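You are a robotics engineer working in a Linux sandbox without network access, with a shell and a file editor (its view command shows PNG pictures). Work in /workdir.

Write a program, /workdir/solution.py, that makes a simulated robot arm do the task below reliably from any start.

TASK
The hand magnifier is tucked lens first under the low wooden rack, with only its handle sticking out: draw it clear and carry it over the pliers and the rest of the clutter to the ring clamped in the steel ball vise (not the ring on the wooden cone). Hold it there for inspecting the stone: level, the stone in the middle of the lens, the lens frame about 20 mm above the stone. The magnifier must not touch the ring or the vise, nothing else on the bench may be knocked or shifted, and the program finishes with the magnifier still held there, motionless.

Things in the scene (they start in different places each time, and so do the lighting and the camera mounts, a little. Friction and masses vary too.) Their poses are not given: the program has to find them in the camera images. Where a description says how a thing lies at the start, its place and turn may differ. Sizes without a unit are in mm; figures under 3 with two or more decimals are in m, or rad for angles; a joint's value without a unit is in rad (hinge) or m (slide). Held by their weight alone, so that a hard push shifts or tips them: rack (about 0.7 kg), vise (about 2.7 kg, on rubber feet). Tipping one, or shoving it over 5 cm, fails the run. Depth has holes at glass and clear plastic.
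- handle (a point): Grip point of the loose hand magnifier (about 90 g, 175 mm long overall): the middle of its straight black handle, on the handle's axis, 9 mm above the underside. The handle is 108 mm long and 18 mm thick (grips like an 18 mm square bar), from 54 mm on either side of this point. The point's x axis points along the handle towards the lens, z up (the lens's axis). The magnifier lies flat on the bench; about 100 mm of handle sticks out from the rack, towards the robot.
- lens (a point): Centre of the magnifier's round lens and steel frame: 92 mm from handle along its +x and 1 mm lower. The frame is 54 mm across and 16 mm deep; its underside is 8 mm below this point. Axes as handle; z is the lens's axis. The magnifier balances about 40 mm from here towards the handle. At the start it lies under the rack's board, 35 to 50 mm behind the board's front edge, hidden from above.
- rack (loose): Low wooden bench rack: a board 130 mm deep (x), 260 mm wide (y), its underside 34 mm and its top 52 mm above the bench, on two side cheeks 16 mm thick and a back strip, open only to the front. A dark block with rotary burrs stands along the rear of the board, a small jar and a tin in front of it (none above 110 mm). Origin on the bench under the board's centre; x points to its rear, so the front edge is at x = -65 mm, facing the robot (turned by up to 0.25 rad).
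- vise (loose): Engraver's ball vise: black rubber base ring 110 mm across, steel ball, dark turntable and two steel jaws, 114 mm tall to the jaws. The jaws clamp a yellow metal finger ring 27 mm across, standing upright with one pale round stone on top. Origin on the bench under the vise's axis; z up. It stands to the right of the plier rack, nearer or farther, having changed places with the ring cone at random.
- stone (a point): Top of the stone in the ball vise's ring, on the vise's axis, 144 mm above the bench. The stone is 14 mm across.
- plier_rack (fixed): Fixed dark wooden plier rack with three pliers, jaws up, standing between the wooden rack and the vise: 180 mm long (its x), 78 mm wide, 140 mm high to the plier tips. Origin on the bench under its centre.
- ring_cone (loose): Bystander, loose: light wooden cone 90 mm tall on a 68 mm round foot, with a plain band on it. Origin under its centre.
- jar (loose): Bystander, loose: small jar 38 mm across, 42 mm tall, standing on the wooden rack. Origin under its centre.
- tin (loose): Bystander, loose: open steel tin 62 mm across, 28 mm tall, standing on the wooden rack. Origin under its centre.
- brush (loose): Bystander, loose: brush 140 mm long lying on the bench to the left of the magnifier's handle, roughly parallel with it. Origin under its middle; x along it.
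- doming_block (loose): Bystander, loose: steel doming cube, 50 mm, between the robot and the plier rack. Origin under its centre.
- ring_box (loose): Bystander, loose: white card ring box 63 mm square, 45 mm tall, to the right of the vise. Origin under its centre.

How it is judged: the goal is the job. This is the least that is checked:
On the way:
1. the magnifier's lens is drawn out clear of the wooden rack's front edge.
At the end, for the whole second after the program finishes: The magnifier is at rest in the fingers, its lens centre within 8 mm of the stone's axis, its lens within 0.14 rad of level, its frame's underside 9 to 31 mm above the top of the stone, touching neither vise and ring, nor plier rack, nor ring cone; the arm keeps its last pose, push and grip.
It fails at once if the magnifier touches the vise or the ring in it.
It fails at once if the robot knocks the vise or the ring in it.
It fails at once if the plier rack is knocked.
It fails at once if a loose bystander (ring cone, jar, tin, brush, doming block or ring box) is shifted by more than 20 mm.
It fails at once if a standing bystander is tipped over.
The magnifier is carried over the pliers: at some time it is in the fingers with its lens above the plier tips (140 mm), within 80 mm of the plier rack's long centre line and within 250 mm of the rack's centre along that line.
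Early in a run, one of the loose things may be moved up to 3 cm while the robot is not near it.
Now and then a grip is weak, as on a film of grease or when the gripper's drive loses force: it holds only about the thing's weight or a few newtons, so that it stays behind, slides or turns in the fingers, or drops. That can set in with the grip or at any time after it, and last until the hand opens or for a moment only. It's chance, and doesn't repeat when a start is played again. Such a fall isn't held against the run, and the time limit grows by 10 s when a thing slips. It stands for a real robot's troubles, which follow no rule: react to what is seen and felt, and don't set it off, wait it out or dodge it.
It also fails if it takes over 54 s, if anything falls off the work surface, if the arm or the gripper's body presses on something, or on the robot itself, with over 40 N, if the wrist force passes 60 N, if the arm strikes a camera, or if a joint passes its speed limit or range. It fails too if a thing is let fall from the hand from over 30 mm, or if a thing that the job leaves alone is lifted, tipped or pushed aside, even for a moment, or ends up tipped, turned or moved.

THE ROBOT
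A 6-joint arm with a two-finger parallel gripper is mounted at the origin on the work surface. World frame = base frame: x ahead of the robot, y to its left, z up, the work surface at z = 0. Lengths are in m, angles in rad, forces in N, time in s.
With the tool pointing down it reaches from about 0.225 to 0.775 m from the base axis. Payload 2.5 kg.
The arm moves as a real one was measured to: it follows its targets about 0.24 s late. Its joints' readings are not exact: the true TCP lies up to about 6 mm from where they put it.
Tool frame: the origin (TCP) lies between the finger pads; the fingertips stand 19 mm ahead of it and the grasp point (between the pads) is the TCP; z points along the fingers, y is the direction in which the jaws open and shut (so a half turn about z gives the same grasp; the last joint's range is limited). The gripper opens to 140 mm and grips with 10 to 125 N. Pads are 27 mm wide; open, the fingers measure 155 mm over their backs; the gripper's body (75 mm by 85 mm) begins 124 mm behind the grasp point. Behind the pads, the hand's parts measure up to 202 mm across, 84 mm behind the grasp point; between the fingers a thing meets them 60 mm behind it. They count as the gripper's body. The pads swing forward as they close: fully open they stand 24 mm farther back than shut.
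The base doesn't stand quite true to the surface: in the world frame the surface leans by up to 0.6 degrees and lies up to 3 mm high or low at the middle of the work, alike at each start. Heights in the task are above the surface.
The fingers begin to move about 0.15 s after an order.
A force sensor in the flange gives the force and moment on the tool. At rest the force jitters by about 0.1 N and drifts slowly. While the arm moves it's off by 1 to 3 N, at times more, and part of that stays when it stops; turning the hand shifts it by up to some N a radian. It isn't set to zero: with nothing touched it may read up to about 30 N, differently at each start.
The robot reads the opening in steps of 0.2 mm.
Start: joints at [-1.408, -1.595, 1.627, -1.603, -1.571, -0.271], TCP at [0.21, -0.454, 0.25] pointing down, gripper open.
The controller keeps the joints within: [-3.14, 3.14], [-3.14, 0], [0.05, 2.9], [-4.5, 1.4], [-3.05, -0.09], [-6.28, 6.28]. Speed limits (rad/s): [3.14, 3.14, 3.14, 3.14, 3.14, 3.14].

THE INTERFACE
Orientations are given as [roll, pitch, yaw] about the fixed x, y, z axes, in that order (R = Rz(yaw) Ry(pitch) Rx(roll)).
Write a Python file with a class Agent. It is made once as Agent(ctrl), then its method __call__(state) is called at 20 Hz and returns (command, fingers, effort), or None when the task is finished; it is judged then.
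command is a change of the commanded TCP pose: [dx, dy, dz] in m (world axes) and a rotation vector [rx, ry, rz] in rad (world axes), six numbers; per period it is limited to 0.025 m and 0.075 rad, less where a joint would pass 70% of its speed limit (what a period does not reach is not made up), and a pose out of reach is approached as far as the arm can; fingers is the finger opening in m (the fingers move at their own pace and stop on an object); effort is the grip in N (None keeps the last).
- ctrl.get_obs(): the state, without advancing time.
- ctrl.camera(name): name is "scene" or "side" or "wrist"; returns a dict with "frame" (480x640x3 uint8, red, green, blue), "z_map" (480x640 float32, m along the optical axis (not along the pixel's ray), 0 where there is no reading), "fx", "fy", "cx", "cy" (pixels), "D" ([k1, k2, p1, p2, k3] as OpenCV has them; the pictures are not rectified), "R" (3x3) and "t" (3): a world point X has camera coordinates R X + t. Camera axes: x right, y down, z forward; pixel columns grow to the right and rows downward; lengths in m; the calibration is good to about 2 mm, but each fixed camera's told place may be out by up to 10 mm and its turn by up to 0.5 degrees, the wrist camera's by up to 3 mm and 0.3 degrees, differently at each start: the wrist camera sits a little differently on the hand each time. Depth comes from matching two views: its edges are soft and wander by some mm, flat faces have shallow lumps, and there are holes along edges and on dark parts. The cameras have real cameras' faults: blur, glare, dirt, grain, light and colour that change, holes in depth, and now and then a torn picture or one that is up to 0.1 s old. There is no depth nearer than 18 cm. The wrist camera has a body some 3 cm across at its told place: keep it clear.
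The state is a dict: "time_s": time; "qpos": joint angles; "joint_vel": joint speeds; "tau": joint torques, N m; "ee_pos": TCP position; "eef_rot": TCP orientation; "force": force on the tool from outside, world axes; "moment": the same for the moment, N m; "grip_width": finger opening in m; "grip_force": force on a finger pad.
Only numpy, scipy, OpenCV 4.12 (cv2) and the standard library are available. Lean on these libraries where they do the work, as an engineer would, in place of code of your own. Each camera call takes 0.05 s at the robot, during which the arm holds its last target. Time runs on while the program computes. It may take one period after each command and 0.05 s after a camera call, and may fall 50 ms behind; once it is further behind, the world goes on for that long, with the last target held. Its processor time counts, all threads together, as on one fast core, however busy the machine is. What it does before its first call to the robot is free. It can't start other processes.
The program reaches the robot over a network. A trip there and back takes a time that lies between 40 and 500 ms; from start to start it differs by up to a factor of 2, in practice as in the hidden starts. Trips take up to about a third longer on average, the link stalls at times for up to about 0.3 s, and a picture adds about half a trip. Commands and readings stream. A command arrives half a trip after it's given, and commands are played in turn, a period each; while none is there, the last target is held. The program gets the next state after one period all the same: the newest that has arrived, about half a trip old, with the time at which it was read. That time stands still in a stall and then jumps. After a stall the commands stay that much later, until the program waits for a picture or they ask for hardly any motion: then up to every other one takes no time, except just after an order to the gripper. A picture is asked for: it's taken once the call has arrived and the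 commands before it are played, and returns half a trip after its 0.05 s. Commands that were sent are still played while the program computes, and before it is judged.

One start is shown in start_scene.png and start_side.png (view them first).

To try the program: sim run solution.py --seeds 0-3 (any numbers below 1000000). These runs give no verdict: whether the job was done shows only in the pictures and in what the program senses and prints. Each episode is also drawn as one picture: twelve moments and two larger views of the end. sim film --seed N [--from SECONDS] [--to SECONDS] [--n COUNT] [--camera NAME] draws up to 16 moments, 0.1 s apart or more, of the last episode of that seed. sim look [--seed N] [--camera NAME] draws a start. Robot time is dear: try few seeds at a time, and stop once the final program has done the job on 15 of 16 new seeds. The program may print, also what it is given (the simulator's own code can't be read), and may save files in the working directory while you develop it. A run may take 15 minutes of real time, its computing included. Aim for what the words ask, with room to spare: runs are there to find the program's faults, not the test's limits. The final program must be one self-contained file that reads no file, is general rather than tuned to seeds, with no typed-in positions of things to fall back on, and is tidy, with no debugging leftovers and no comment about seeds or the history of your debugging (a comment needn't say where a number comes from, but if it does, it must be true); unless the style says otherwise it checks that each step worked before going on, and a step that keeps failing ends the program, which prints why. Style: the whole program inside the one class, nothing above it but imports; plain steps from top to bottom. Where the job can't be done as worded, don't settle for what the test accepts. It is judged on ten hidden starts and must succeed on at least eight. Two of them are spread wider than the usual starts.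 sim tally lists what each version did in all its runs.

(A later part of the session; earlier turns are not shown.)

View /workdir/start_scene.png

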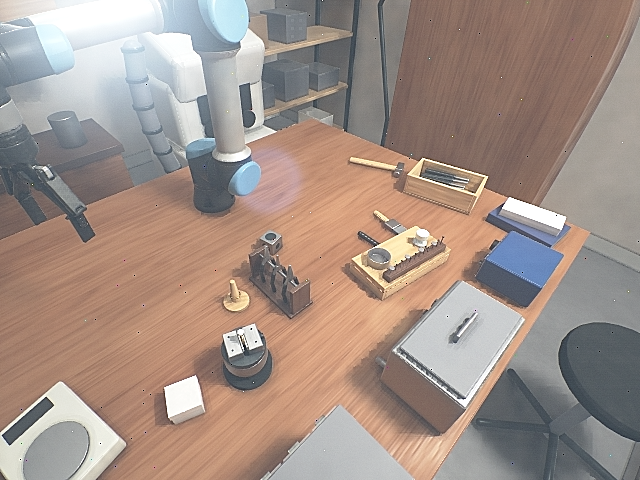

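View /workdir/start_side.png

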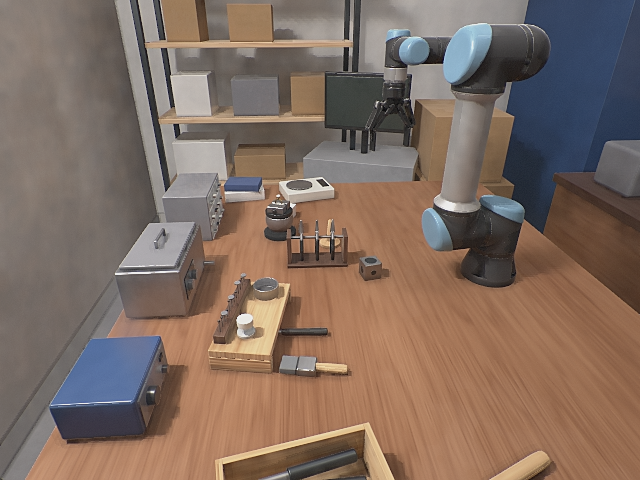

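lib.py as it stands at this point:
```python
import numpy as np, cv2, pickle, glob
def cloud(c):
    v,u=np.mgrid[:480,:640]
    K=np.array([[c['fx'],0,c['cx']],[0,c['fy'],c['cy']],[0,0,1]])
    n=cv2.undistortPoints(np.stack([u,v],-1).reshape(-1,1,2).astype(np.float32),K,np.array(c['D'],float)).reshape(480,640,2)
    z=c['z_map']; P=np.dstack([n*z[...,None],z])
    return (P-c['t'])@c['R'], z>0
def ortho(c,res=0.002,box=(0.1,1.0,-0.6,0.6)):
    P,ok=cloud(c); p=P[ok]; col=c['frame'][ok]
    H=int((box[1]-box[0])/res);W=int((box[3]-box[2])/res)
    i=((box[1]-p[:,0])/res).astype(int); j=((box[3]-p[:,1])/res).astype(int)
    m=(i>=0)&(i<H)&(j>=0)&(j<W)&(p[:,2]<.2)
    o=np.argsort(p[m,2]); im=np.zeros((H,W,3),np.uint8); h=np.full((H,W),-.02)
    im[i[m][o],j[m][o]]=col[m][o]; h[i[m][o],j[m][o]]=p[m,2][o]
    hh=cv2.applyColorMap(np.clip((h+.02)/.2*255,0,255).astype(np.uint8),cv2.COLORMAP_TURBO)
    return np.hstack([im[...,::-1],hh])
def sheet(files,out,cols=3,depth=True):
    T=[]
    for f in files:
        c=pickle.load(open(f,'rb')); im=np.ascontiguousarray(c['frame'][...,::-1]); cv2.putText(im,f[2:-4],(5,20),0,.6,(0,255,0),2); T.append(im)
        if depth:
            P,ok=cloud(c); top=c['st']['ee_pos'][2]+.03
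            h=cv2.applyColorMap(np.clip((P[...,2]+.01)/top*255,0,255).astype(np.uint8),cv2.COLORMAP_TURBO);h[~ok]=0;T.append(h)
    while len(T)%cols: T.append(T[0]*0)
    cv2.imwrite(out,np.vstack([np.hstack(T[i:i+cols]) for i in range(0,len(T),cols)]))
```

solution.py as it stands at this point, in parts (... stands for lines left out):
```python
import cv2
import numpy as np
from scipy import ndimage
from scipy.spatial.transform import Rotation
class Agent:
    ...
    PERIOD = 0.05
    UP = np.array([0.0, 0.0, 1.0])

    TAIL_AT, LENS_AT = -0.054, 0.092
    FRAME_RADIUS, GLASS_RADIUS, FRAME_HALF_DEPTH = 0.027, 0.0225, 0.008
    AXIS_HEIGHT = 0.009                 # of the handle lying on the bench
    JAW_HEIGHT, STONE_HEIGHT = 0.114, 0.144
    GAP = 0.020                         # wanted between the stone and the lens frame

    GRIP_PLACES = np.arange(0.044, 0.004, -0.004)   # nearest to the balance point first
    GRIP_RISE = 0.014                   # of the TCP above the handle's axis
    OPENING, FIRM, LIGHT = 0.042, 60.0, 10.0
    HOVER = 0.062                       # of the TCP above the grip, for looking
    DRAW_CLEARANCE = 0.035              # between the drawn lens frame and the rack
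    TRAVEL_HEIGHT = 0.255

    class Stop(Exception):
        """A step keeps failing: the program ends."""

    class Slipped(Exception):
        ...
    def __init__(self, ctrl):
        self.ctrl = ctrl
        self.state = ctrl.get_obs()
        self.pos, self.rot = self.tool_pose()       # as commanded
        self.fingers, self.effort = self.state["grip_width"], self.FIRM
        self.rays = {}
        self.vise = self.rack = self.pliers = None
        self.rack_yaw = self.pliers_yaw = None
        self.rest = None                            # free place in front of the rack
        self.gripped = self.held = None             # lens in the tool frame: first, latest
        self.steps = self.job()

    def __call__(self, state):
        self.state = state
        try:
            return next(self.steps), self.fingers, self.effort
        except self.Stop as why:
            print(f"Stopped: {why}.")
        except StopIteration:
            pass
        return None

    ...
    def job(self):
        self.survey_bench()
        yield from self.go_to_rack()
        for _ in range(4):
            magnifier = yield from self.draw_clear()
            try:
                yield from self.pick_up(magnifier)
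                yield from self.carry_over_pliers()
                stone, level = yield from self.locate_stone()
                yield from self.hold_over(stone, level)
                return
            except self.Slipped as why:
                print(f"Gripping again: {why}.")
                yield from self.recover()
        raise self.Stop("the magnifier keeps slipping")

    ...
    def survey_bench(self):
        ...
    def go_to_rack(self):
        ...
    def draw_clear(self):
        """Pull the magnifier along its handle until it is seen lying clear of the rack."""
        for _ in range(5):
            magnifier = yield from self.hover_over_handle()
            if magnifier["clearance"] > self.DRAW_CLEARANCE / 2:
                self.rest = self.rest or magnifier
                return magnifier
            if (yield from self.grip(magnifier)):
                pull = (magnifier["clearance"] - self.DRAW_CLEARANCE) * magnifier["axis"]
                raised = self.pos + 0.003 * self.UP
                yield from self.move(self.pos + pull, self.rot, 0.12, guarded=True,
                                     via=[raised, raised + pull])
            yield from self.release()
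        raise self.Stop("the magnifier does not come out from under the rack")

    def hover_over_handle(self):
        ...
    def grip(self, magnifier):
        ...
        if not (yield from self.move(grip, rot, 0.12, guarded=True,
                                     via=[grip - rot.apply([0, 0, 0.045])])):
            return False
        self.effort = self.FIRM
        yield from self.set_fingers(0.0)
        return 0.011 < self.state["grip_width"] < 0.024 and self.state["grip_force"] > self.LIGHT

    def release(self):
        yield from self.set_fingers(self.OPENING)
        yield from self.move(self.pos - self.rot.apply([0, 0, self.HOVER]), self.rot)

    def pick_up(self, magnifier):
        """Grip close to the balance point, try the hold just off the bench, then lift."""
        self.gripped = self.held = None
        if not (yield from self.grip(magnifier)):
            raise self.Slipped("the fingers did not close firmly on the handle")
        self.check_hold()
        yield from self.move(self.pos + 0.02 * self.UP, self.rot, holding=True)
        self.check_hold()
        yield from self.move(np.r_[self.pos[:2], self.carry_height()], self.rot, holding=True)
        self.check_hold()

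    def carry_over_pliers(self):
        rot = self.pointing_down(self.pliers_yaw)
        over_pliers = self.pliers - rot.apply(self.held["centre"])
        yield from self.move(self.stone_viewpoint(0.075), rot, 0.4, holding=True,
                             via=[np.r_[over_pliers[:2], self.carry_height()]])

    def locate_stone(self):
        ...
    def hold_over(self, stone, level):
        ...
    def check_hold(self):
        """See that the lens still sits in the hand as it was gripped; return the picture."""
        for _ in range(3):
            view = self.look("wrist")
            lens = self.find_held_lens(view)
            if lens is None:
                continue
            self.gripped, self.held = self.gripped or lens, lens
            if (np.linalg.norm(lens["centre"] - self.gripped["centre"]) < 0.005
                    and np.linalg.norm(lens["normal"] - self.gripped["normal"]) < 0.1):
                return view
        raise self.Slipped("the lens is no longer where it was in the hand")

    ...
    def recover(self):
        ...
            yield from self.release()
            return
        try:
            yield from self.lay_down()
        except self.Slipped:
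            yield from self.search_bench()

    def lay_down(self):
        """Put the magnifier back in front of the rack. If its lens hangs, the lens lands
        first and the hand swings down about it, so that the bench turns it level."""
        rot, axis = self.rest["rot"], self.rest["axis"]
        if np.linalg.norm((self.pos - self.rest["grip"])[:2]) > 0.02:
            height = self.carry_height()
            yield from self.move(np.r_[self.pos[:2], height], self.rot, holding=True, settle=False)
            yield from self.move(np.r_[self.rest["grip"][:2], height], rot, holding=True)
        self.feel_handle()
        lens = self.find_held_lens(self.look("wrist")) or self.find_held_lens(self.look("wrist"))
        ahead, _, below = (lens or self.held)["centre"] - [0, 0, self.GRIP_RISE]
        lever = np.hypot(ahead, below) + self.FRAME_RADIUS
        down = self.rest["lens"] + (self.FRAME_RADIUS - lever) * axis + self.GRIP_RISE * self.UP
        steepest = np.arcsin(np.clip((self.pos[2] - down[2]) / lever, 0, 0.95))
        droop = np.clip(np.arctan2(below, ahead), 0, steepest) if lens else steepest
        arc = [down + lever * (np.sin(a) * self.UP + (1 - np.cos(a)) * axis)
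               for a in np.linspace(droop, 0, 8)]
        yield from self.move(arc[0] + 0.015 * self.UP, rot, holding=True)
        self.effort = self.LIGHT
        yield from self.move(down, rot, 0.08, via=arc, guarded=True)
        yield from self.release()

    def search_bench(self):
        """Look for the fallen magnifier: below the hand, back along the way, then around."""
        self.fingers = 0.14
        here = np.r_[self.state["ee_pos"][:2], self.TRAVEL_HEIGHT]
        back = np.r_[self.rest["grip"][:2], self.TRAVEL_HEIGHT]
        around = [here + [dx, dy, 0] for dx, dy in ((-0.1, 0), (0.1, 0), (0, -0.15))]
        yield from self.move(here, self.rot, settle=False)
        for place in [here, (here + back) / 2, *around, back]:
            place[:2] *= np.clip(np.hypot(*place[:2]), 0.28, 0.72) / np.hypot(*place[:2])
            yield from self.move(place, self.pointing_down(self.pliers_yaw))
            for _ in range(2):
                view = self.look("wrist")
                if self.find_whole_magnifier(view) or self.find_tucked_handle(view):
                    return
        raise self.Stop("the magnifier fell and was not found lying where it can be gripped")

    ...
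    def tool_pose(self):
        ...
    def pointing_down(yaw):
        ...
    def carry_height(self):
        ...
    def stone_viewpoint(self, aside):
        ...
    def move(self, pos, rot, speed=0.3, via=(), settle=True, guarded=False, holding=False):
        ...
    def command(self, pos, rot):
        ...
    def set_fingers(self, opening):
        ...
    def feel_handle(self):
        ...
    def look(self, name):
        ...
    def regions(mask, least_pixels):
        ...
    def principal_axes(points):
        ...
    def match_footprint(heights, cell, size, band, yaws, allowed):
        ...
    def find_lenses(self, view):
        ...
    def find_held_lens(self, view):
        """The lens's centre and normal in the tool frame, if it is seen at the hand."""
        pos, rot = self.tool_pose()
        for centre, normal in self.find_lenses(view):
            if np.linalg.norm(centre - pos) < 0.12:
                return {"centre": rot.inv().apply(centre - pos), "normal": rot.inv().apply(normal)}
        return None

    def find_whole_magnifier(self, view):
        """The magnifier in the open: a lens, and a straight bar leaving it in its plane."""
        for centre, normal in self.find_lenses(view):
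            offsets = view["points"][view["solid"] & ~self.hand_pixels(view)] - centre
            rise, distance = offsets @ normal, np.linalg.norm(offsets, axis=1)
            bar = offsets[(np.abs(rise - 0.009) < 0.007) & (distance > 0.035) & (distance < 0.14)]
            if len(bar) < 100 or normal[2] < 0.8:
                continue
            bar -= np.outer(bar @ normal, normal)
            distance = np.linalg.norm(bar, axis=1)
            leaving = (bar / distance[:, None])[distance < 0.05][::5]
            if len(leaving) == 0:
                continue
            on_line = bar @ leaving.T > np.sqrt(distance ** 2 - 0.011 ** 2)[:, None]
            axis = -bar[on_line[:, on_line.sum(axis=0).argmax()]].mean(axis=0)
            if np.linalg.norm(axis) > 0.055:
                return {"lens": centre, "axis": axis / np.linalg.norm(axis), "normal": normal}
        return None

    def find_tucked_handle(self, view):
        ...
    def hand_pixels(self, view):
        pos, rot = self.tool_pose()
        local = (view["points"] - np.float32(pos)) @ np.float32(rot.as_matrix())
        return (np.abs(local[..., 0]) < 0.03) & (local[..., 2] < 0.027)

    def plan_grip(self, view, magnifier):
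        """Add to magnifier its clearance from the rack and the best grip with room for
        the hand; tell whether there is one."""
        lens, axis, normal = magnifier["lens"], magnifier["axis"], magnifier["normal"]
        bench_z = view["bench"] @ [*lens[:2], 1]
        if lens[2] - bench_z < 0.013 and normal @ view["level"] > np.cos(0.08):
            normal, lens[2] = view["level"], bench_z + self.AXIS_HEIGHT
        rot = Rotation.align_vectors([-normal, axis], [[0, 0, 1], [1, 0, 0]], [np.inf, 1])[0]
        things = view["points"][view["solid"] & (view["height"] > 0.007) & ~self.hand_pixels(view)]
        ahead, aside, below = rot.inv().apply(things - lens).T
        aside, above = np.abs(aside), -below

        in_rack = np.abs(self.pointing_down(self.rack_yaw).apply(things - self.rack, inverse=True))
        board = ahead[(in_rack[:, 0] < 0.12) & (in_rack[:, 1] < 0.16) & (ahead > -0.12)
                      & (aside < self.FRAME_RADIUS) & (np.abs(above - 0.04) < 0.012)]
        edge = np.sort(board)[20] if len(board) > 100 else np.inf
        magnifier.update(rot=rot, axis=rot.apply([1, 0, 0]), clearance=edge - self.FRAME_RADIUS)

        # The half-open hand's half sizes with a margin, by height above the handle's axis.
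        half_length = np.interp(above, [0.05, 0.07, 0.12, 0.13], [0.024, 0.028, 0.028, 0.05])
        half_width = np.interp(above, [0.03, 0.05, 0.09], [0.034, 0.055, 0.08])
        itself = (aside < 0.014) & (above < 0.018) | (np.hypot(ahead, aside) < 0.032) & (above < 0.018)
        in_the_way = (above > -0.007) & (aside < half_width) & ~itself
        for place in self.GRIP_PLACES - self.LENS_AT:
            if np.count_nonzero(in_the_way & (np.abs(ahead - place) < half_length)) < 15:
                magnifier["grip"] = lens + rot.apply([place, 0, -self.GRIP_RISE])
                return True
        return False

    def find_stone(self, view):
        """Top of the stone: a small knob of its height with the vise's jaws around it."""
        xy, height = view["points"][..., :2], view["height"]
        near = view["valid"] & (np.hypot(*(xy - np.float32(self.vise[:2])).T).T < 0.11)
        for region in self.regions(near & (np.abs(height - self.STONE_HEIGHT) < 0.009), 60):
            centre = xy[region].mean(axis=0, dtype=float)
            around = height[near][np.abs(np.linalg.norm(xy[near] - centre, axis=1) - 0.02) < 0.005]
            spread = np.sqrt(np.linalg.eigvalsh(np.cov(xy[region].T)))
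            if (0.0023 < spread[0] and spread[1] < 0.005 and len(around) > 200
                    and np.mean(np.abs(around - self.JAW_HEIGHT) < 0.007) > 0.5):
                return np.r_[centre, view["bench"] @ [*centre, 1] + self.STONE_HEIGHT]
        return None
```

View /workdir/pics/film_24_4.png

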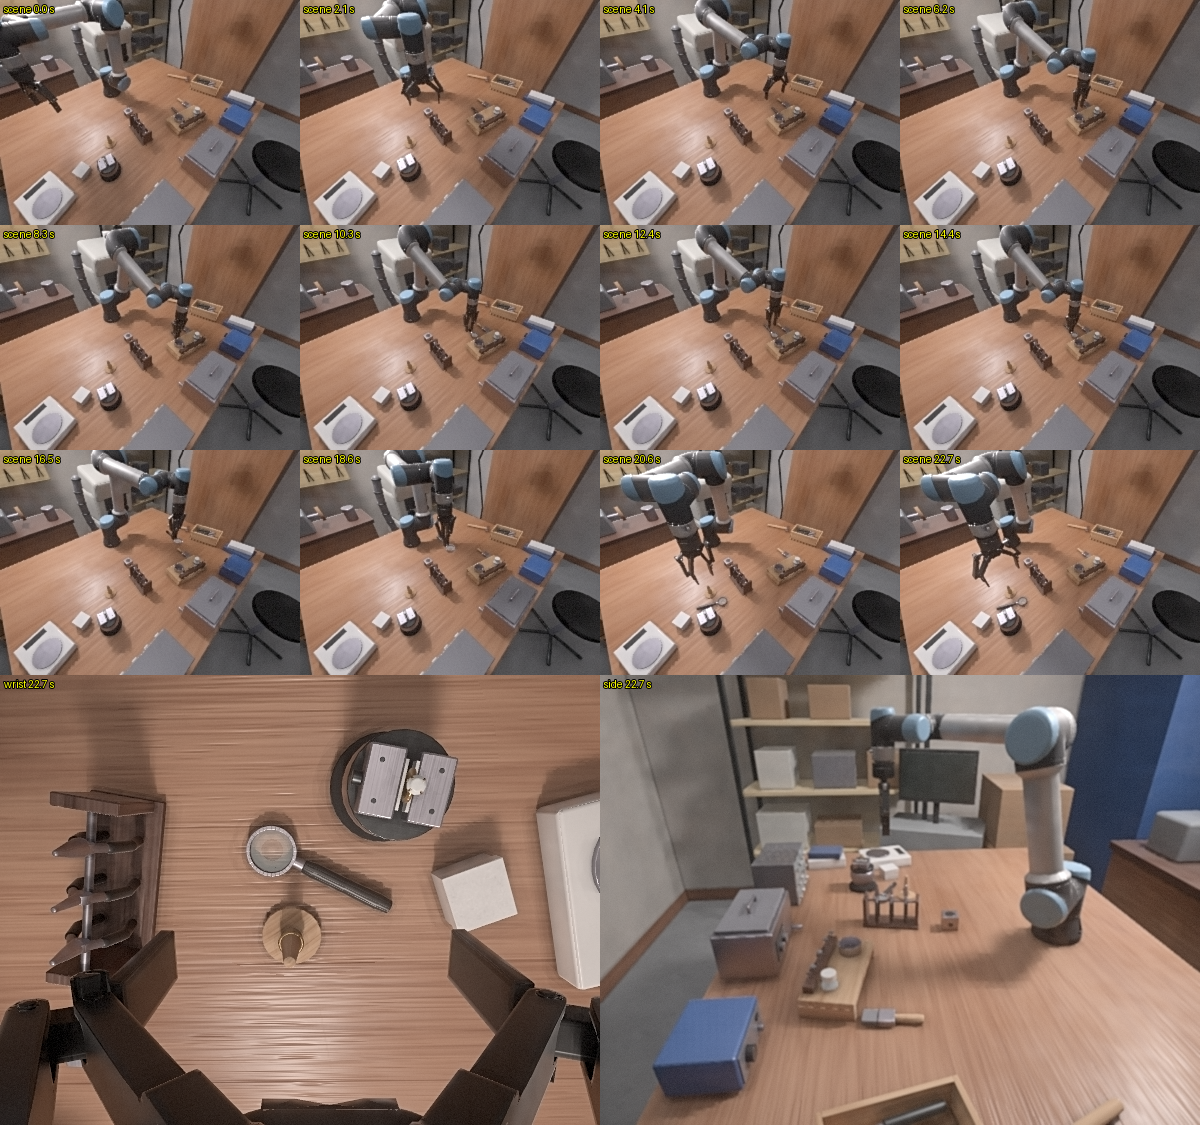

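```bash
cd /workdir; cat > off.py <<'E'
import pickle,glob,numpy as np,cv2
from solution import Agent
np.set_printoptions(precision=3,suppress=True,linewidth=200)
class C:
    def __init__(s,f): s.c=pickle.load(open(f,'rb'))
    def get_obs(s): return s.c['st']
    def camera(s,n): return s.c
def load(a,f):
    a.ctrl=C(f); a.state=a.ctrl.c['st']; return a.look('wrist')
if __name__=='__main__':
  T=[]
  for f in sorted(glob.glob('d0/r_*_00_*')):
    a=Agent(C(f)); a.survey_bench(); v=load(a,glob.glob(f[:11]+'01*')[0]); m=a.find_tucked_handle(v); a.plan_grip(v,m)
    t=m['rot'].inv().apply(v['points'][v['solid']&(v['height']>.007)&~a.hand_pixels(v)]-m['lens'])
    t=t[(abs(t[:,1])>.015)]
    print(f[5:10],np.array([np.sort(np.r_[abs(t[(abs(t[:,0]-x)<.02),1]),[1]*11])[10] for x in np.arange(-.09,-.28,-.04)]))
    T.append(cv2.resize(v['frame'][...,::-1],(400,300)))
  cv2.imwrite('a.png',np.vstack([np.hstack(T[:5]),np.hstack(T[5:])]))
  a=Agent(C(glob.glob('d/r_69801_00*')[0])); a.survey_bench(); v=load(a,sorted(glob.glob('d/r_69801*'))[-1]); m=a.find_whole_magnifier(v); print(a.plan_grip(v,m))
  t=m['rot'].inv().apply(v['points'][v['solid']&(v['height']>.007)&~a.hand_pixels(v)]-m['lens']); t=t[abs(t[:,1])>.015]
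  for p in (.044,.028,.008): print(p,np.array([np.sort(np.r_[abs(t[(abs(t[:,0]-p+.092)<.024)&(abs(-t[:,2]-h)<.01),1]),[1]*6])[5] for h in np.arange(0,.15,.02)]))
E
python3 off.py
```

View /workdir/a.png

```text
02140 [0.1   0.094 0.098 0.1   1.   ]
27803 [0.069 0.066 0.073 0.071 1.   ]
45279 [0.073 0.074 0.088 0.2   1.   ]
47139 [0.082 0.082 0.093 0.094 0.215]
47769 [0.088 0.084 0.092 0.091 1.   ]
55182 [0.09  0.086 0.093 0.091 1.   ]
55480 [0.082 0.082 0.089 1.    1.   ]
60981 [0.078 0.074 0.074 0.081 1.   ]
69801 [0.098 0.094 0.103 1.    1.   ]
81898 [0.093 0.091 0.102 0.103 1.   ]
False
0.044 [0.046 0.059 0.068 0.07  0.065 0.074 1.    1.   ]
0.028 [0.046 0.058 0.068 0.07  0.064 0.074 0.098 0.103]
0.008 [0.046 0.058 0.068 0.071 0.064 0.076 0.098 0.103]
```

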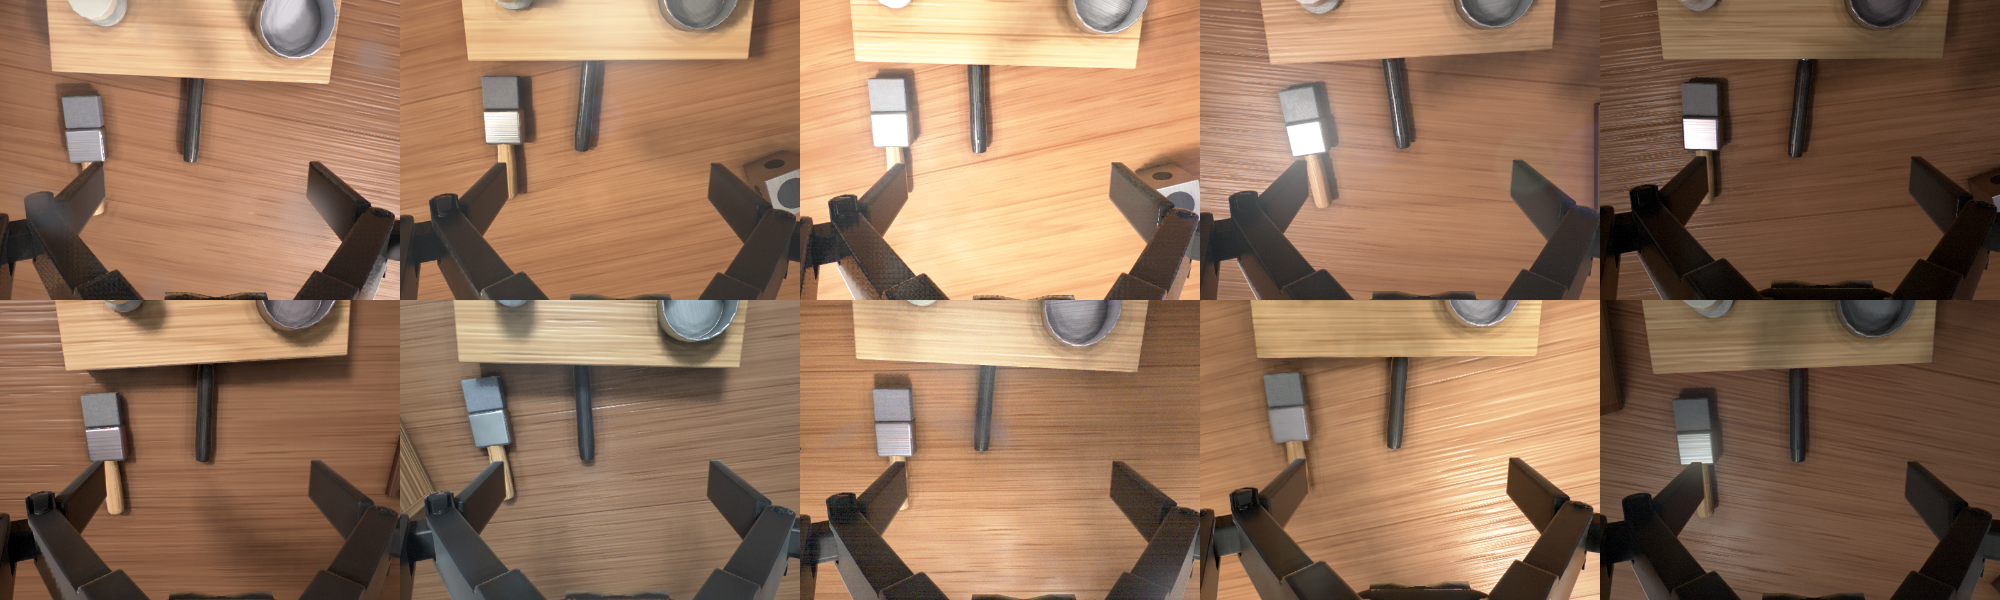

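```bash
cd /workdir; python3 - <<'E'
s=open('solution.py').read()
def R(a,b):
    global s
    assert s.count(a)==1,a
    s=s.replace(a,b)
R('''    GRIP_PLACES = np.arange(0.044, 0.004, -0.004)   # nearest to the balance point first
''','''    CARRY_GRIPS = np.linspace(0.044, 0.008, 10)     # nearest to the balance point first
    DRAW_GRIPS = np.linspace(0.044, -0.040, 22)
''')
R("HOVER = 0.062 ","HOVER = 0.095 ")
R('''            if magnifier["clearance"] > self.DRAW_CLEARANCE / 2:''','''            if magnifier["clear"]:''')
i=s.index('        magnifier.update(rot=rot'); j=s.index('    def find_stone')
s=s[:i]+'''        clearance = edge - self.FRAME_RADIUS
        magnifier.update(rot=rot, axis=rot.apply([1, 0, 0]), clearance=clearance,
                         clear=clearance > self.DRAW_CLEARANCE / 2)

        # The partly open hand's half sizes, by height above the handle's axis.
        half_length = np.interp(above, [0.05, 0.07, 0.12, 0.13], [0.017, 0.021, 0.021, 0.043])
        half_width = np.interp(above, [0.035, 0.065, 0.10, 0.15], [0.029, 0.054, 0.059, 0.073])
        itself = (above < 0.018) & ((aside < 0.014) | (np.hypot(ahead, aside) < 0.032))
        places = (self.CARRY_GRIPS if magnifier["clear"] else self.DRAW_GRIPS) - self.LENS_AT
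        for margin in (0.009, 0.003):
            abreast = (above > -0.007) & (aside < half_width + margin) & ~itself
            for place in places:
                if np.count_nonzero(abreast & (np.abs(ahead - place) < half_length + margin)) < 15:
                    magnifier["grip"] = lens + rot.apply([place, 0, -self.GRIP_RISE])
                    return True
        return False

'''+s[j:]
R('''return the picture."""
''','''return the picture."""
        if self.state["grip_force"] < self.LIGHT:
            raise self.Slipped("the grip has lost its force")
''')
R('''        self.fingers = 0.14
        here =''','''        here =''')
R('''self.move(here, self.rot, settle=False)
''','''self.move(here, self.rot, settle=False)
        yield from self.set_fingers(0.14)
''')
R('''    def release(self):
''','''    def release(self):
        self.effort = self.FIRM
''') if 0 else None
open('solution.py','w').write(s)
E
cat > inj.py <<'E'

MODES={'45279':('pick_up',34,7,.01795),'81898':('carry_over_pliers',10,14,.0179),'27803':('hold_over',1,12,.0179),
'69801':('carry_over_pliers',42,8,.026)}
def inject(s,r):
    m=MODES.get(s.tag)
    if r is None or m is None: return r
    k=getattr(s,'k',0)
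    s.CARRY_GRIPS=Base.CARRY_GRIPS[7:] if (k==0 and s.tag in('45279','81898')) else Base.CARRY_GRIPS
    if k or (s.phase==m[0] and s.fingers==0): s.k=k=k+1
    if k==m[1]: s.p('INJECT',m,s.state['ee_pos'])
    if s.phase=='grip' and not hasattr(s,'hs'): s.hs=s.ctrl.camera('scene')
    if m[1]<=k<m[1]+m[2] and s.fingers==0: return r[0],m[3],10
    return r
Agent.inject=inject
E
rm d/r_*; cat solution.py wrap.py inj.py > devi.py; sim run devi.py --seeds 0,1,2,4 | grep -v -e 'stone \[' -e fit
python3 - <<'E'
from lib import *
from scipy.spatial.transform import Rotation as Ro
for f in glob.glob('d/r_*scene_grip*'):
    c=pickle.load(open(f,'rb')); P,ok=cloud(c); st=c['st']; T=((P-st['ee_pos'])@Ro.from_euler('xyz',st['eef_rot']).as_matrix())[ok]
    T=T[(abs(T[:,0])<.045)&(abs(T[:,1])<.12)]
    print([(h,round(500*np.ptp(np.r_[T[abs(-T[:,2]+.014-h/1e3)<.007,1],0]))) for h in range(15,170,15)])
E
```

```text
seed 0: ran (31.1 s, 0.62 s of it while the program computed)
  peaks (forces smoothed over 0.04 s; joint_speed as a share of its limit): {'wrist_N': 40.72, 'joint_speed': 0.3}
  printed:
    tag 45279
    5.59   mag [0.6327 0.174  0.0145] [ 0.9855 -0.169   0.0152] clr -0.076 0.012
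    8.21    w/f [ 0.0144 60.8961]
    12.16   mag [0.521  0.1933 0.0132] [ 0.9858 -0.1672  0.0151] clr inf 0.016
    14.69   held (array([ 0.0757, -0.    ,  0.0162]), array([0.0037, 0.002 ])) pick_up
    15.75   held (array([ 0.0758, -0.    ,  0.016 ]), array([0.0021, 0.0022])) pick_up
    16.66 INJECT ('pick_up', 34, 7, 0.01795) [0.4467 0.2061 0.1101]
    16.95    w/f [ 0.0172 14.8335]
    17.01    w/f [0.0179 0.8676]
    17.31    w/f [ 0.0163 58.4203]
    17.61    w/f [ 0.0172 29.6948]
    17.81   held None pick_up
    17.81   held None pick_up
    17.81   held None pick_up
    Gripping again: the lens is no longer where it was in the hand.
    17.81 lay_down
    17.81   held None lay_down
    17.81   held None lay_down
    20.57 CONTACT lay_down [0.5168 0.1942 0.1396]
    Stopped: the magnifier's handle was not found.
seed 1: stopped at 27.05 s: the force at the wrist passed 60 N (27.05 s, 0.62 s of it while the program computed)
  peaks (forces smoothed over 0.04 s; joint_speed as a share of its limit): {'wrist_N': 61.01, 'joint_speed': 0.35}
  printed:
    tag 81898
    6.03   mag [0.5698 0.3745 0.0137] [0.975  0.2215 0.0153] clr -0.069 False
    6.03   mag [0.5698 0.3733 0.0136] [0.9781 0.2075 0.0152] clr -0.069 0.028
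    8.74    w/f [ 0.0144 60.9683]
    12.44   mag [0.4648 0.3533 0.0123] [0.978  0.208  0.0147] clr 0.035 0.016
    13.32   mag [0.4645 0.3535 0.0123] [0.9789 0.2037 0.0148] clr inf 0.016
    15.71   held (array([ 0.0759, -0.0024,  0.0161]), array([0.0024, 0.003 ])) pick_up
    16.71   held (array([ 0.0759, -0.0024,  0.016 ]), array([0.0025, 0.0058])) pick_up
    18.68   held (array([ 0.0759, -0.0024,  0.016 ]), array([0.0037, 0.0053])) pick_up
    19.27 INJECT ('carry_over_pliers', 10, 14, 0.0179) [0.3904 0.3239 0.2807]
    19.51    w/f [0.0177 6.1679]
    20.21    w/f [ 0.0167 58.2362]
    21.16   held None locate_stone
    21.16   held None locate_stone
    21.16   held None locate_stone
    Gripping again: the lens is no longer where it was in the hand.
    21.16 lay_down
    24.43   held None lay_down
    24.43   held None lay_down
seed 2: ran (24.56 s, 0.41 s of it while the program computed)
  peaks (forces smoothed over 0.04 s; joint_speed as a share of its limit): {'wrist_N': 11.36, 'joint_speed': 0.4}
  printed:
    tag 27803
    5.31   mag [0.5647 0.1639 0.0126] [ 0.9557 -0.2938  0.0161] clr -0.075 0.02
    8.00    w/f [ 0.0144 60.636 ]
    11.80   mag [0.4565 0.1968 0.0113] [ 0.9551 -0.296   0.0156] clr inf 0.044
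    12.75   mag [0.457  0.1964 0.0112] [ 0.9553 -0.2954  0.0158] clr 0.036 0.044
    15.19   held (array([0.0478, 0.0001, 0.0161]), array([-0.0086,  0.0037])) pick_up
    16.20   held (array([0.0478, 0.0001, 0.0161]), array([-0.0108,  0.0018])) pick_up
    18.18   held (array([0.0479, 0.0001, 0.016 ]), array([-0.0107,  0.0006])) pick_up
    21.31   held (array([0.0478, 0.0003, 0.0162]), array([-0.0125,  0.0012])) locate_stone
    21.31   held (array([0.0478, 0.0005, 0.0162]), array([-0.0089, -0.0001])) locate_stone
    21.31 INJECT ('hold_over', 1, 12, 0.0179) [ 0.4561 -0.3479  0.2527]
    21.84    w/f [0.0177 5.4043]
    22.43    w/f [ 0.0143 62.2079]
    23.09   held (array([0.0478, 0.0001, 0.0164]), array([-0.0103,  0.0027])) hold_over
    Holding the lens 0.5 mm off the stone's axis, 20.0 mm above it, 0.003 rad off level.
seed 4: ran (36.08 s, 0.68 s of it while the program computed)
  peaks (forces smoothed over 0.04 s; joint_speed as a share of its limit): {'wrist_N': 7.13, 'joint_speed': 0.43}
  printed:
    tag 69801
    5.72   mag [0.6447 0.1819 0.0093] [ 0.9619 -0.273   0.0146] clr -0.074 0.02
    8.22    w/f [ 0.0148 61.3462]
    12.03   mag [0.5378 0.2129 0.0081] [ 0.9629 -0.2694  0.0145] clr inf 0.044
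    13.00   mag [0.5381 0.2125 0.008 ] [ 0.9633 -0.2679  0.0143] clr 0.036 0.044
    15.37   held (array([ 0.0479, -0.0006,  0.0154]), array([-0.0087,  0.0029])) pick_up
    16.33   held (array([ 0.0479, -0.0006,  0.0153]), array([-0.0121,  0.0031])) pick_up
    18.23   held (array([ 0.0479, -0.0006,  0.0152]), array([-0.0093,  0.0024])) pick_up
    20.40 INJECT ('carry_over_pliers', 42, 8, 0.026) [ 0.4989 -0.2609  0.2535]
    20.64    w/f [0.0227 0.    ]
    20.70    w/f [0.026 0.   ]
    21.04    w/f [0.0181 0.    ]
    Gripping again: the magnifier fell out of the fingers.
    21.10 lay_down
    21.10    w/f [0.0036 0.    ]
    21.15 search_bench
    21.15    w/f [0.0002 0.    ]
    22.60   mag [ 0.5375 -0.2768  0.0069] [ 0.4257  0.9049 -0.0033] clr inf 0.044
    25.04   mag [ 0.5375 -0.2764  0.0074] [ 0.4266  0.9044 -0.0044] clr inf 0.044
    27.47   held (array([ 0.0489, -0.0007,  0.0154]), array([-0.0114,  0.0053])) pick_up
    27.47    w/f [ 0.0148 61.2465]
    28.39   held (array([ 0.0489, -0.0006,  0.0153]), array([-0.0065,  0.0023])) pick_up
    30.26   held (array([ 0.0489, -0.0006,  0.0152]), array([-0.0104,  0.0053])) pick_up
    32.74   held (array([ 0.0489, -0.0004,  0.0154]), array([-0.0115,  0.0049])) locate_stone
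    32.74   held (array([ 0.049 , -0.0002,  0.0154]), array([-0.0113,  0.0053])) locate_stone
    34.63   held (array([ 0.0489, -0.0006,  0.0157]), array([-0.0106,  0.0037])) hold_over
    Holding the lens 0.5 mm off the stone's axis, 20.1 mm above it, 0.002 rad off level.
seed 0 drawn, picture: /workdir/pics/film_28_0.png
seed 1 drawn, picture: /workdir/pics/film_28_1.png
seed 2 drawn, picture: /workdir/pics/film_28_2.png
seed 4 drawn, picture: /workdir/pics/film_28_4.png
4 run
[(15, 35), (30, 41), (45, 46), (60, 58), (75, 66), (90, 60), (105, 73), (120, 69), (135, 69), (150, 66), (165, 60)]
[(15, 42), (30, 43), (45, 40), (60, 47), (75, 71), (90, 68), (105, 70), (120, 60), (135, 60), (150, 64), (165, 70)]
[(15, 37), (30, 36), (45, 36), (60, 40), (75, 64), (90, 62), (105, 71), (120, 66), (135, 59), (150, 64), (165, 68)]
```

```bash
cd /workdir; sim film --seed 0 --from 16.8 --to 23 --n 12 --camera side; python3 -c "
from lib import *
F=sorted(glob.glob('d/r_45279*wrist*')); print(F)
sheet([F[0],[f for f in F if 'lay' in f][0],F[-6],F[-3]],'a.png',4)"
```

View /workdir/a.png

```text
picture: /workdir/pics/part_0_0.png
['d/r_45279_01_wrist_draw_clear.pkl', 'd/r_45279_02_wrist_draw_clear.pkl', 'd/r_45279_04_wrist_draw_clear.pkl', 'd/r_45279_05_wrist_pick_up.pkl', 'd/r_45279_06_wrist_pick_up.pkl', 'd/r_45279_07_wrist_pick_up.pkl', 'd/r_45279_08_wrist_pick_up.pkl', 'd/r_45279_09_wrist_pick_up.pkl', 'd/r_45279_10_wrist_lay_down.pkl', 'd/r_45279_11_wrist_lay_down.pkl', 'd/r_45279_12_wrist_draw_clear.pkl', 'd/r_45279_13_wrist_draw_clear.pkl', 'd/r_45279_14_wrist_draw_clear.pkl', 'd/r_45279_15_wrist_draw_clear.pkl', 'd/r_45279_16_wrist_draw_clear.pkl', 'd/r_45279_17_wrist_draw_clear.pkl']
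```

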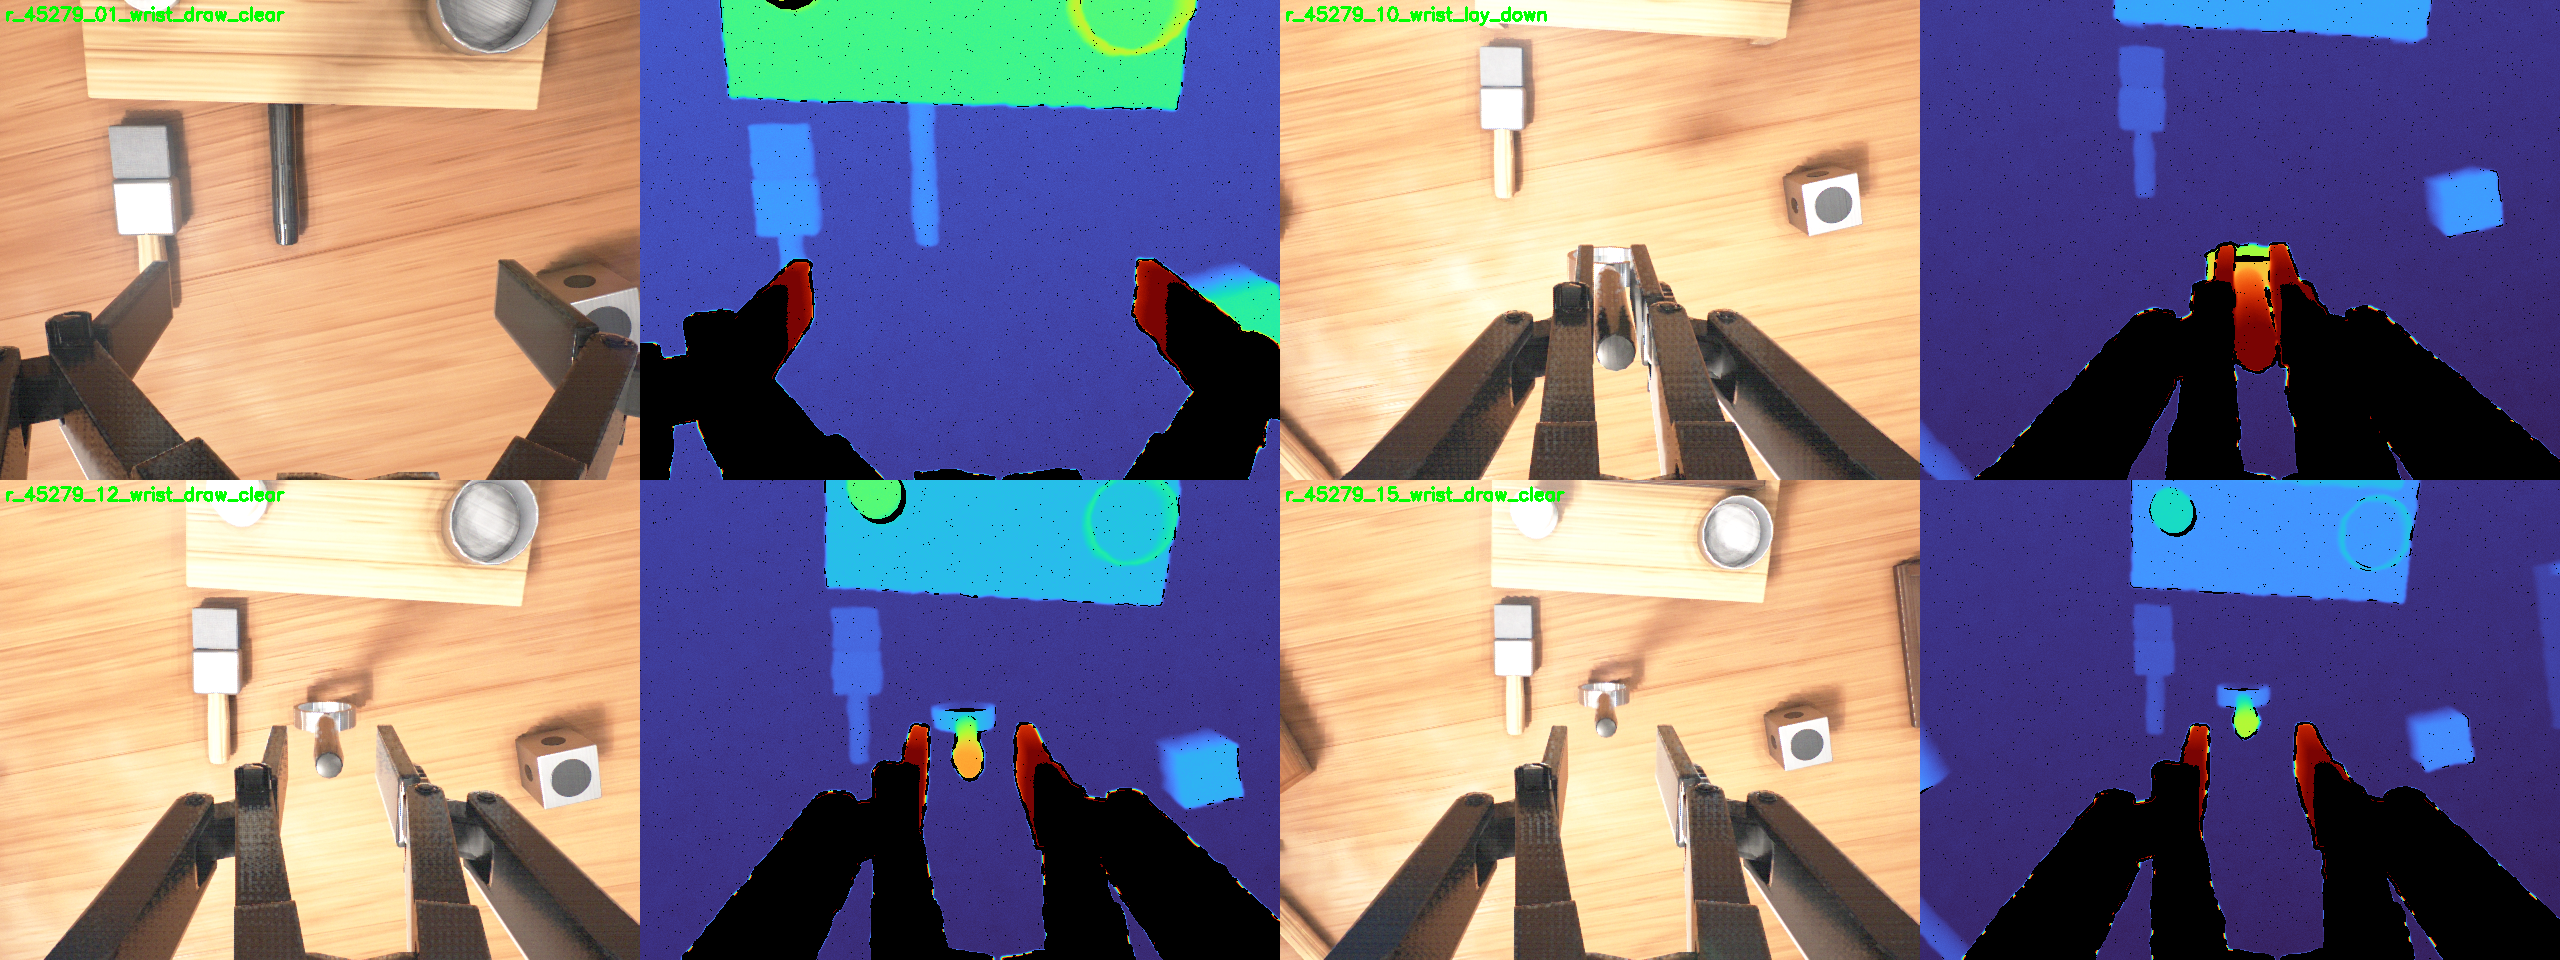

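```bash
cd /workdir; cat > chk.py <<'E'
from off import *
for f in sorted(glob.glob('d0/r_*_00_*')):
    a=Agent(C(f)); a.survey_bench(); v=load(a,glob.glob(f[:11]+'01*')[0]); m=a.find_tucked_handle(v); ok=a.plan_grip(v,m)
    k=v['solid']&(v['height']>.1)&~a.hand_pixels(v); p,r=a.tool_pose(); t=r.inv().apply(v['points'][k]-p); t=t[t[:,0]<.06]
    print(f[5:10],ok,len(t),t.min(0) if len(t) else '',t.max(0) if len(t) else '')
E
python3 chk.py
python3 - <<'E'
s=open('solution.py').read()
def R(a,b):
    global s
    assert s.count(a)==1,a
    s=s.replace(a,b)
i=s.index('    def lay_down'); j=s.index('    def search_bench')
s=s[:i]+'''    def lay_down(self):
        """Put the magnifier back in front of the rack. If its lens hangs, the frame lands
        first, aslant, and the hand swings down about it, so that the bench turns it level."""
        rot, axis = self.rest["rot"], self.rest["axis"]
        self.feel_handle()
        if np.linalg.norm((self.pos - self.rest["grip"])[:2]) > 0.02:
            height = self.carry_height()
            yield from self.move(np.r_[self.pos[:2], height], self.rot, holding=True, settle=False)
            yield from self.move(np.r_[self.rest["grip"][:2], height], rot, holding=True)
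        droop, lever = self.measure_droop(self.look("wrist"))
        lean = np.clip(droop - 0.5, 0, 0.55)
        down = self.rest["lens"] + (self.FRAME_RADIUS - lever) * axis + self.GRIP_RISE * self.UP
        arc = [down + lever * (np.sin(angle) * self.UP + (1 - np.cos(angle)) * axis)
               for angle in np.linspace(droop - lean, 0, 8)]
        leaning = rot * Rotation.from_rotvec([0, lean, 0])
        yield from self.move(arc[0] + 0.02 * self.UP, leaning, holding=True)
        yield from self.set_fingers(self.LOOSE_HOLD)
        yield from self.move(down, rot, 0.07, via=arc, guarded=True)
        yield from self.release()

'''+s[j:]
R('''    def find_whole_magnifier''','''    def measure_droop(self, view):
        """How far the held magnifier has turned down, and its length beyond the fingers."""
        pos, rot = self.tool_pose()
        pivot = np.array([0, 0, self.GRIP_RISE])
        lens = self.find_held_lens(view)
        towards = (lens or self.held)["centre"] - pivot
        lever = np.linalg.norm(towards) + self.FRAME_RADIUS
        if lens is None:                            # hanging so steeply that it is seen edge on
            aloft = view["solid"] & (view["height"] > 0.07) & ~self.hand_pixels(view)
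            local = rot.inv().apply(view["points"][aloft] - pos) - pivot
            local = local[(np.abs(local[:, 1]) < 0.03) & (local[:, 2] > 0.015)
                          & (np.linalg.norm(local, axis=1) < lever + 0.05)]
            if len(local) > 20:
                towards = np.median(local, axis=0)
                lever = max(lever, np.percentile(np.linalg.norm(local, axis=1), 95)) + 0.01
        return max(np.arctan2(towards[2], towards[0]), 0), lever

    def find_whole_magnifier''')
R('''        return (np.abs(local[..., 0]) < 0.03) & (local[..., 2] < 0.027)
''','''        hand = view["valid"] & (np.abs(local[..., 0]) < 0.03) & (local[..., 2] < 0.027)
        return cv2.dilate(np.uint8(hand), np.ones((5, 5), np.uint8)) > 0
''')
R('''    OPENING, FIRM, LIGHT = 0.042, 60.0, 10.0
''','''    OPENING = 0.042
    LOOSE_HOLD = 0.0174                 # opening at which the handle can turn between the pads
    EFFORT, LEAST_GRIP = 60.0, 10.0     # N
''')
R('''self.fingers, self.effort = self.state["grip_width"], self.FIRM''','''self.fingers = self.state["grip_width"]''')
R("self.fingers, self.effort\n","self.fingers, self.EFFORT\n")
R("        self.effort = self.FIRM\n","")
s=s.replace('self.LIGHT','self.LEAST_GRIP')
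R('''        return 0.011 < self.state["grip_width"] < 0.024 and self.state["grip_force"] > self.LEAST_GRIP''','''        return (0.011 < self.state["grip_width"] < 0.024
                and self.state["grip_force"] > self.LEAST_GRIP)''')
R("[0.029, 0.054, 0.059, 0.073]","[0.029, 0.057, 0.062, 0.070]")
open('solution.py','w').write(s)
E
python3 chk.py
sed -i "s/'27803':('hold_over',1,12,.0179)/'27803':('pick_up',34,7,.01797)/; /s.hs=/d" inj.py
rm d/r_*; cat solution.py wrap.py inj.py > devi.py; sim run devi.py --seeds 0,1,2 | grep -v -e 'stone \[' -e fit
```

```text
02140 True 9 [-0.063 -0.126 -0.047] [-0.032  0.109 -0.012]
27803 True 2 [-0.084 -0.105 -0.04 ] [-0.041  0.016 -0.02 ]
45279 True 3 [-0.049 -0.105 -0.046] [-0.045  0.114 -0.037]
47139 True 6 [-0.104 -0.122 -0.047] [-0.039  0.11   0.003]
47769 True 5 [-0.08  -0.132 -0.046] [-0.034  0.111 -0.023]
55182 True 9 [-0.077 -0.106 -0.048] [-0.036  0.113 -0.023]
55480 True 13 [-0.058 -0.124 -0.049] [-0.037  0.109 -0.034]
60981 True 7 [-0.074 -0.113 -0.045] [-0.03   0.15   0.006]
69801 True 10 [-0.046 -0.114 -0.046] [-0.032  0.109 -0.018]
81898 True 4 [-0.048  0.102 -0.048] [-0.039  0.113 -0.033]
02140 True 9 [-0.063 -0.126 -0.047] [-0.032  0.109 -0.012]
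27803 True 2 [-0.084 -0.105 -0.04 ] [-0.041  0.016 -0.02 ]
45279 True 3 [-0.049 -0.105 -0.046] [-0.045  0.114 -0.037]
47139 True 6 [-0.104 -0.122 -0.047] [-0.039  0.11   0.003]
47769 True 5 [-0.08  -0.132 -0.046] [-0.034  0.111 -0.023]
55182 True 9 [-0.077 -0.106 -0.048] [-0.036  0.113 -0.023]
55480 True 13 [-0.058 -0.124 -0.049] [-0.037  0.109 -0.034]
60981 True 7 [-0.074 -0.113 -0.045] [-0.03   0.15   0.006]
69801 True 9 [-0.046 -0.114 -0.046] [-0.034  0.109 -0.037]
81898 True 4 [-0.048  0.102 -0.048] [-0.039  0.113 -0.033]
seed 0: ran (39.54 s, 0.79 s of it while the program computed)
  peaks (forces smoothed over 0.04 s; joint_speed as a share of its limit): {'wrist_N': 31.61, 'joint_speed': 0.57}
  printed:
    tag 45279
    5.68   mag [0.6332 0.1747 0.0145] [ 0.9868 -0.161   0.0154] clr -0.077 0.008
    8.25    w/f [ 0.0143 61.0379]
    12.20   mag [0.5202 0.193  0.0132] [ 0.9868 -0.1615  0.0151] clr inf 0.016
    14.79   held (array([ 0.0758, -0.    ,  0.0162]), array([0.0051, 0.0037])) pick_up
    15.81   held (array([0.0758, 0.    , 0.016 ]), array([0.0015, 0.0016])) pick_up
    16.77 INJECT ('pick_up', 34, 7, 0.01795) [0.446  0.2054 0.1198]
    17.07    w/f [0.0177 4.813 ]
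    17.42    w/f [ 0.0163 58.4927]
    17.87   held None pick_up
    17.87   held None pick_up
    17.87   held None pick_up
    Gripping again: the lens is no longer where it was in the hand.
    17.87 lay_down
    17.87   held None lay_down
    23.31 CONTACT lay_down [0.484  0.1991 0.1472]
    25.51   mag [0.4525 0.2037 0.0121] [ 0.9915 -0.1294  0.0151] clr 0.104 0.044
    27.33   mag [0.4527 0.2048 0.0123] [ 0.991  -0.1327  0.0149] clr inf 0.044
    30.11   held (array([0.0479, 0.    , 0.0161]), array([-0.0084,  0.0061])) pick_up
    30.11    w/f [ 0.0144 60.2532]
    31.22   held (array([0.0478, 0.    , 0.0159]), array([-0.0078,  0.0032])) pick_up
    33.23   held (array([0.0479, 0.    , 0.0159]), array([-0.0097,  0.0055])) pick_up
    36.23   held (array([0.048 , 0.0001, 0.0162]), array([-0.011 ,  0.0077])) locate_stone
    36.23   held (array([0.0481, 0.0002, 0.0162]), array([-0.0124,  0.0068])) locate_stone
    38.04   held (array([0.0479, 0.    , 0.0165]), array([-0.0112,  0.0094])) hold_over
    Holding the lens 0.4 mm off the stone's axis, 20.1 mm above it, 0.003 rad off level.
seed 1: ran (43.55 s, 0.59 s of it while the program computed)
  peaks (forces smoothed over 0.04 s; joint_speed as a share of its limit): {'wrist_N': 25.18, 'joint_speed': 0.6}
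  printed:
    tag 81898
    6.05   mag [0.5696 0.3743 0.0136] [0.9759 0.2175 0.0153] clr -0.069 0.028
    8.53    w/f [ 0.0144 60.9982]
    12.18   mag [0.4647 0.3532 0.0123] [0.9762 0.2164 0.0147] clr 0.035 0.016
    13.06   mag [0.4643 0.3535 0.0123] [0.9759 0.2177 0.0148] clr inf 0.016
    15.53   held (array([ 0.0759, -0.0024,  0.0161]), array([0.0008, 0.0053])) pick_up
    16.56   held (array([ 0.0759, -0.0024,  0.0162]), array([0.0005, 0.0062])) pick_up
    18.53   held (array([ 0.0759, -0.0024,  0.016 ]), array([0.0041, 0.0076])) pick_up
    19.12 INJECT ('carry_over_pliers', 10, 14, 0.0179) [0.3905 0.3229 0.2808]
    19.37    w/f [0.0177 6.2022]
    20.07    w/f [ 0.0167 58.2385]
    21.02   held None locate_stone
    21.02   held None locate_stone
    21.02   held None locate_stone
    Gripping again: the lens is no longer where it was in the hand.
    21.02 lay_down
    24.36   held None lay_down
    28.73 CONTACT lay_down [0.4286 0.3456 0.1334]
    30.68   mag [0.4182 0.3455 0.0116] [0.9785 0.2055 0.0147] clr 0.082 False
    30.68   mag [0.4181 0.3457 0.0116] [0.9781 0.2077 0.0149] clr 0.083 False
    30.68   mag [0.4182 0.3456 0.0116] [0.9788 0.2043 0.0149] clr 0.082 0.044
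    32.50   mag [0.4184 0.347  0.0117] [0.9784 0.2064 0.0146] clr inf False
    32.50   mag [0.4184 0.347  0.0117] [0.9784 0.206  0.0148] clr inf 0.044
    35.10   held (array([ 0.048 , -0.0026,  0.0161]), array([-0.0065,  0.0018])) pick_up
    35.10    w/f [ 0.0144 60.4829]
    36.03   held (array([ 0.048 , -0.0026,  0.0159]), array([-0.0094,  0.002 ])) pick_up
    37.87   held (array([ 0.0481, -0.0026,  0.0161]), array([-0.0147,  0.0033])) pick_up
    40.34   held (array([ 0.048 , -0.0024,  0.0161]), array([-0.011 ,  0.0017])) locate_stone
    40.34   held (array([ 0.0481, -0.0023,  0.0161]), array([-0.0107,  0.0027])) locate_stone
    42.09   held (array([ 0.048 , -0.0026,  0.0163]), array([-0.0147,  0.0035])) hold_over
    Holding the lens 0.5 mm off the stone's axis, 20.0 mm above it, 0.004 rad off level.
seed 2: ran (35.04 s, 0.48 s of it while the program computed)
  peaks (forces smoothed over 0.04 s; joint_speed as a share of its limit): {'wrist_N': 9.69, 'joint_speed': 0.41}
  printed:
    tag 27803
    5.39   mag [0.5647 0.1637 0.0126] [ 0.9554 -0.2948  0.0162] clr -0.075 0.012
    7.88    w/f [ 0.0144 60.5937]
    9.74    w/f [ 0.0174 10.9275]
    11.68   mag [0.4566 0.1964 0.0114] [ 0.9548 -0.2968  0.0157] clr inf 0.044
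    12.70   mag [0.4572 0.1959 0.0112] [ 0.9544 -0.2981  0.0158] clr 0.035 0.044
    15.16   held (array([0.0478, 0.0001, 0.0162]), array([-0.0103, -0.0006])) pick_up
    15.16    w/f [ 0.0144 60.257 ]
    16.16   held (array([0.0478, 0.0001, 0.0161]), array([-0.0113, -0.0003])) pick_up
    17.11 INJECT ('pick_up', 34, 7, 0.01797) [0.412  0.2104 0.1225]
    17.46    w/f [0.0175 7.9389]
    17.80    w/f [0.0139 0.    ]
    Gripping again: the magnifier fell out of the fingers.
    17.85 lay_down
    17.85 search_bench
    17.85    w/f [0.0022 0.    ]
    17.91    w/f [0. 0.]
    20.66   mag [0.4026 0.208  0.0108] [ 0.935  -0.3543  0.0174] clr 0.094 0.044
    22.81   mag [0.4015 0.211  0.0106] [ 0.936  -0.3516  0.0155] clr inf 0.044
    25.27   held (array([0.0477, 0.0001, 0.0162]), array([-0.0112,  0.0012])) pick_up
    25.27    w/f [ 0.0144 60.0527]
    26.37   held (array([0.0477, 0.0001, 0.0159]), array([-0.0118,  0.0008])) pick_up
    28.45   held (array([0.0478, 0.0001, 0.016 ]), array([-0.0124,  0.0023])) pick_up
    31.66   held (array([0.0478, 0.0003, 0.0162]), array([-0.011 ,  0.0014])) locate_stone
    31.66   held (array([0.0478, 0.0005, 0.0162]), array([-0.012 ,  0.0021])) locate_stone
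    33.56   held (array([0.0477, 0.0001, 0.0164]), array([-0.0117,  0.0028])) hold_over
    Holding the lens 0.5 mm off the stone's axis, 19.9 mm above it, 0.001 rad off level.
seed 0 drawn, picture: /workdir/pics/film_31_0.png
seed 1 drawn, picture: /workdir/pics/film_31_1.png
seed 2 drawn, picture: /workdir/pics/film_31_2.png
3 run
```

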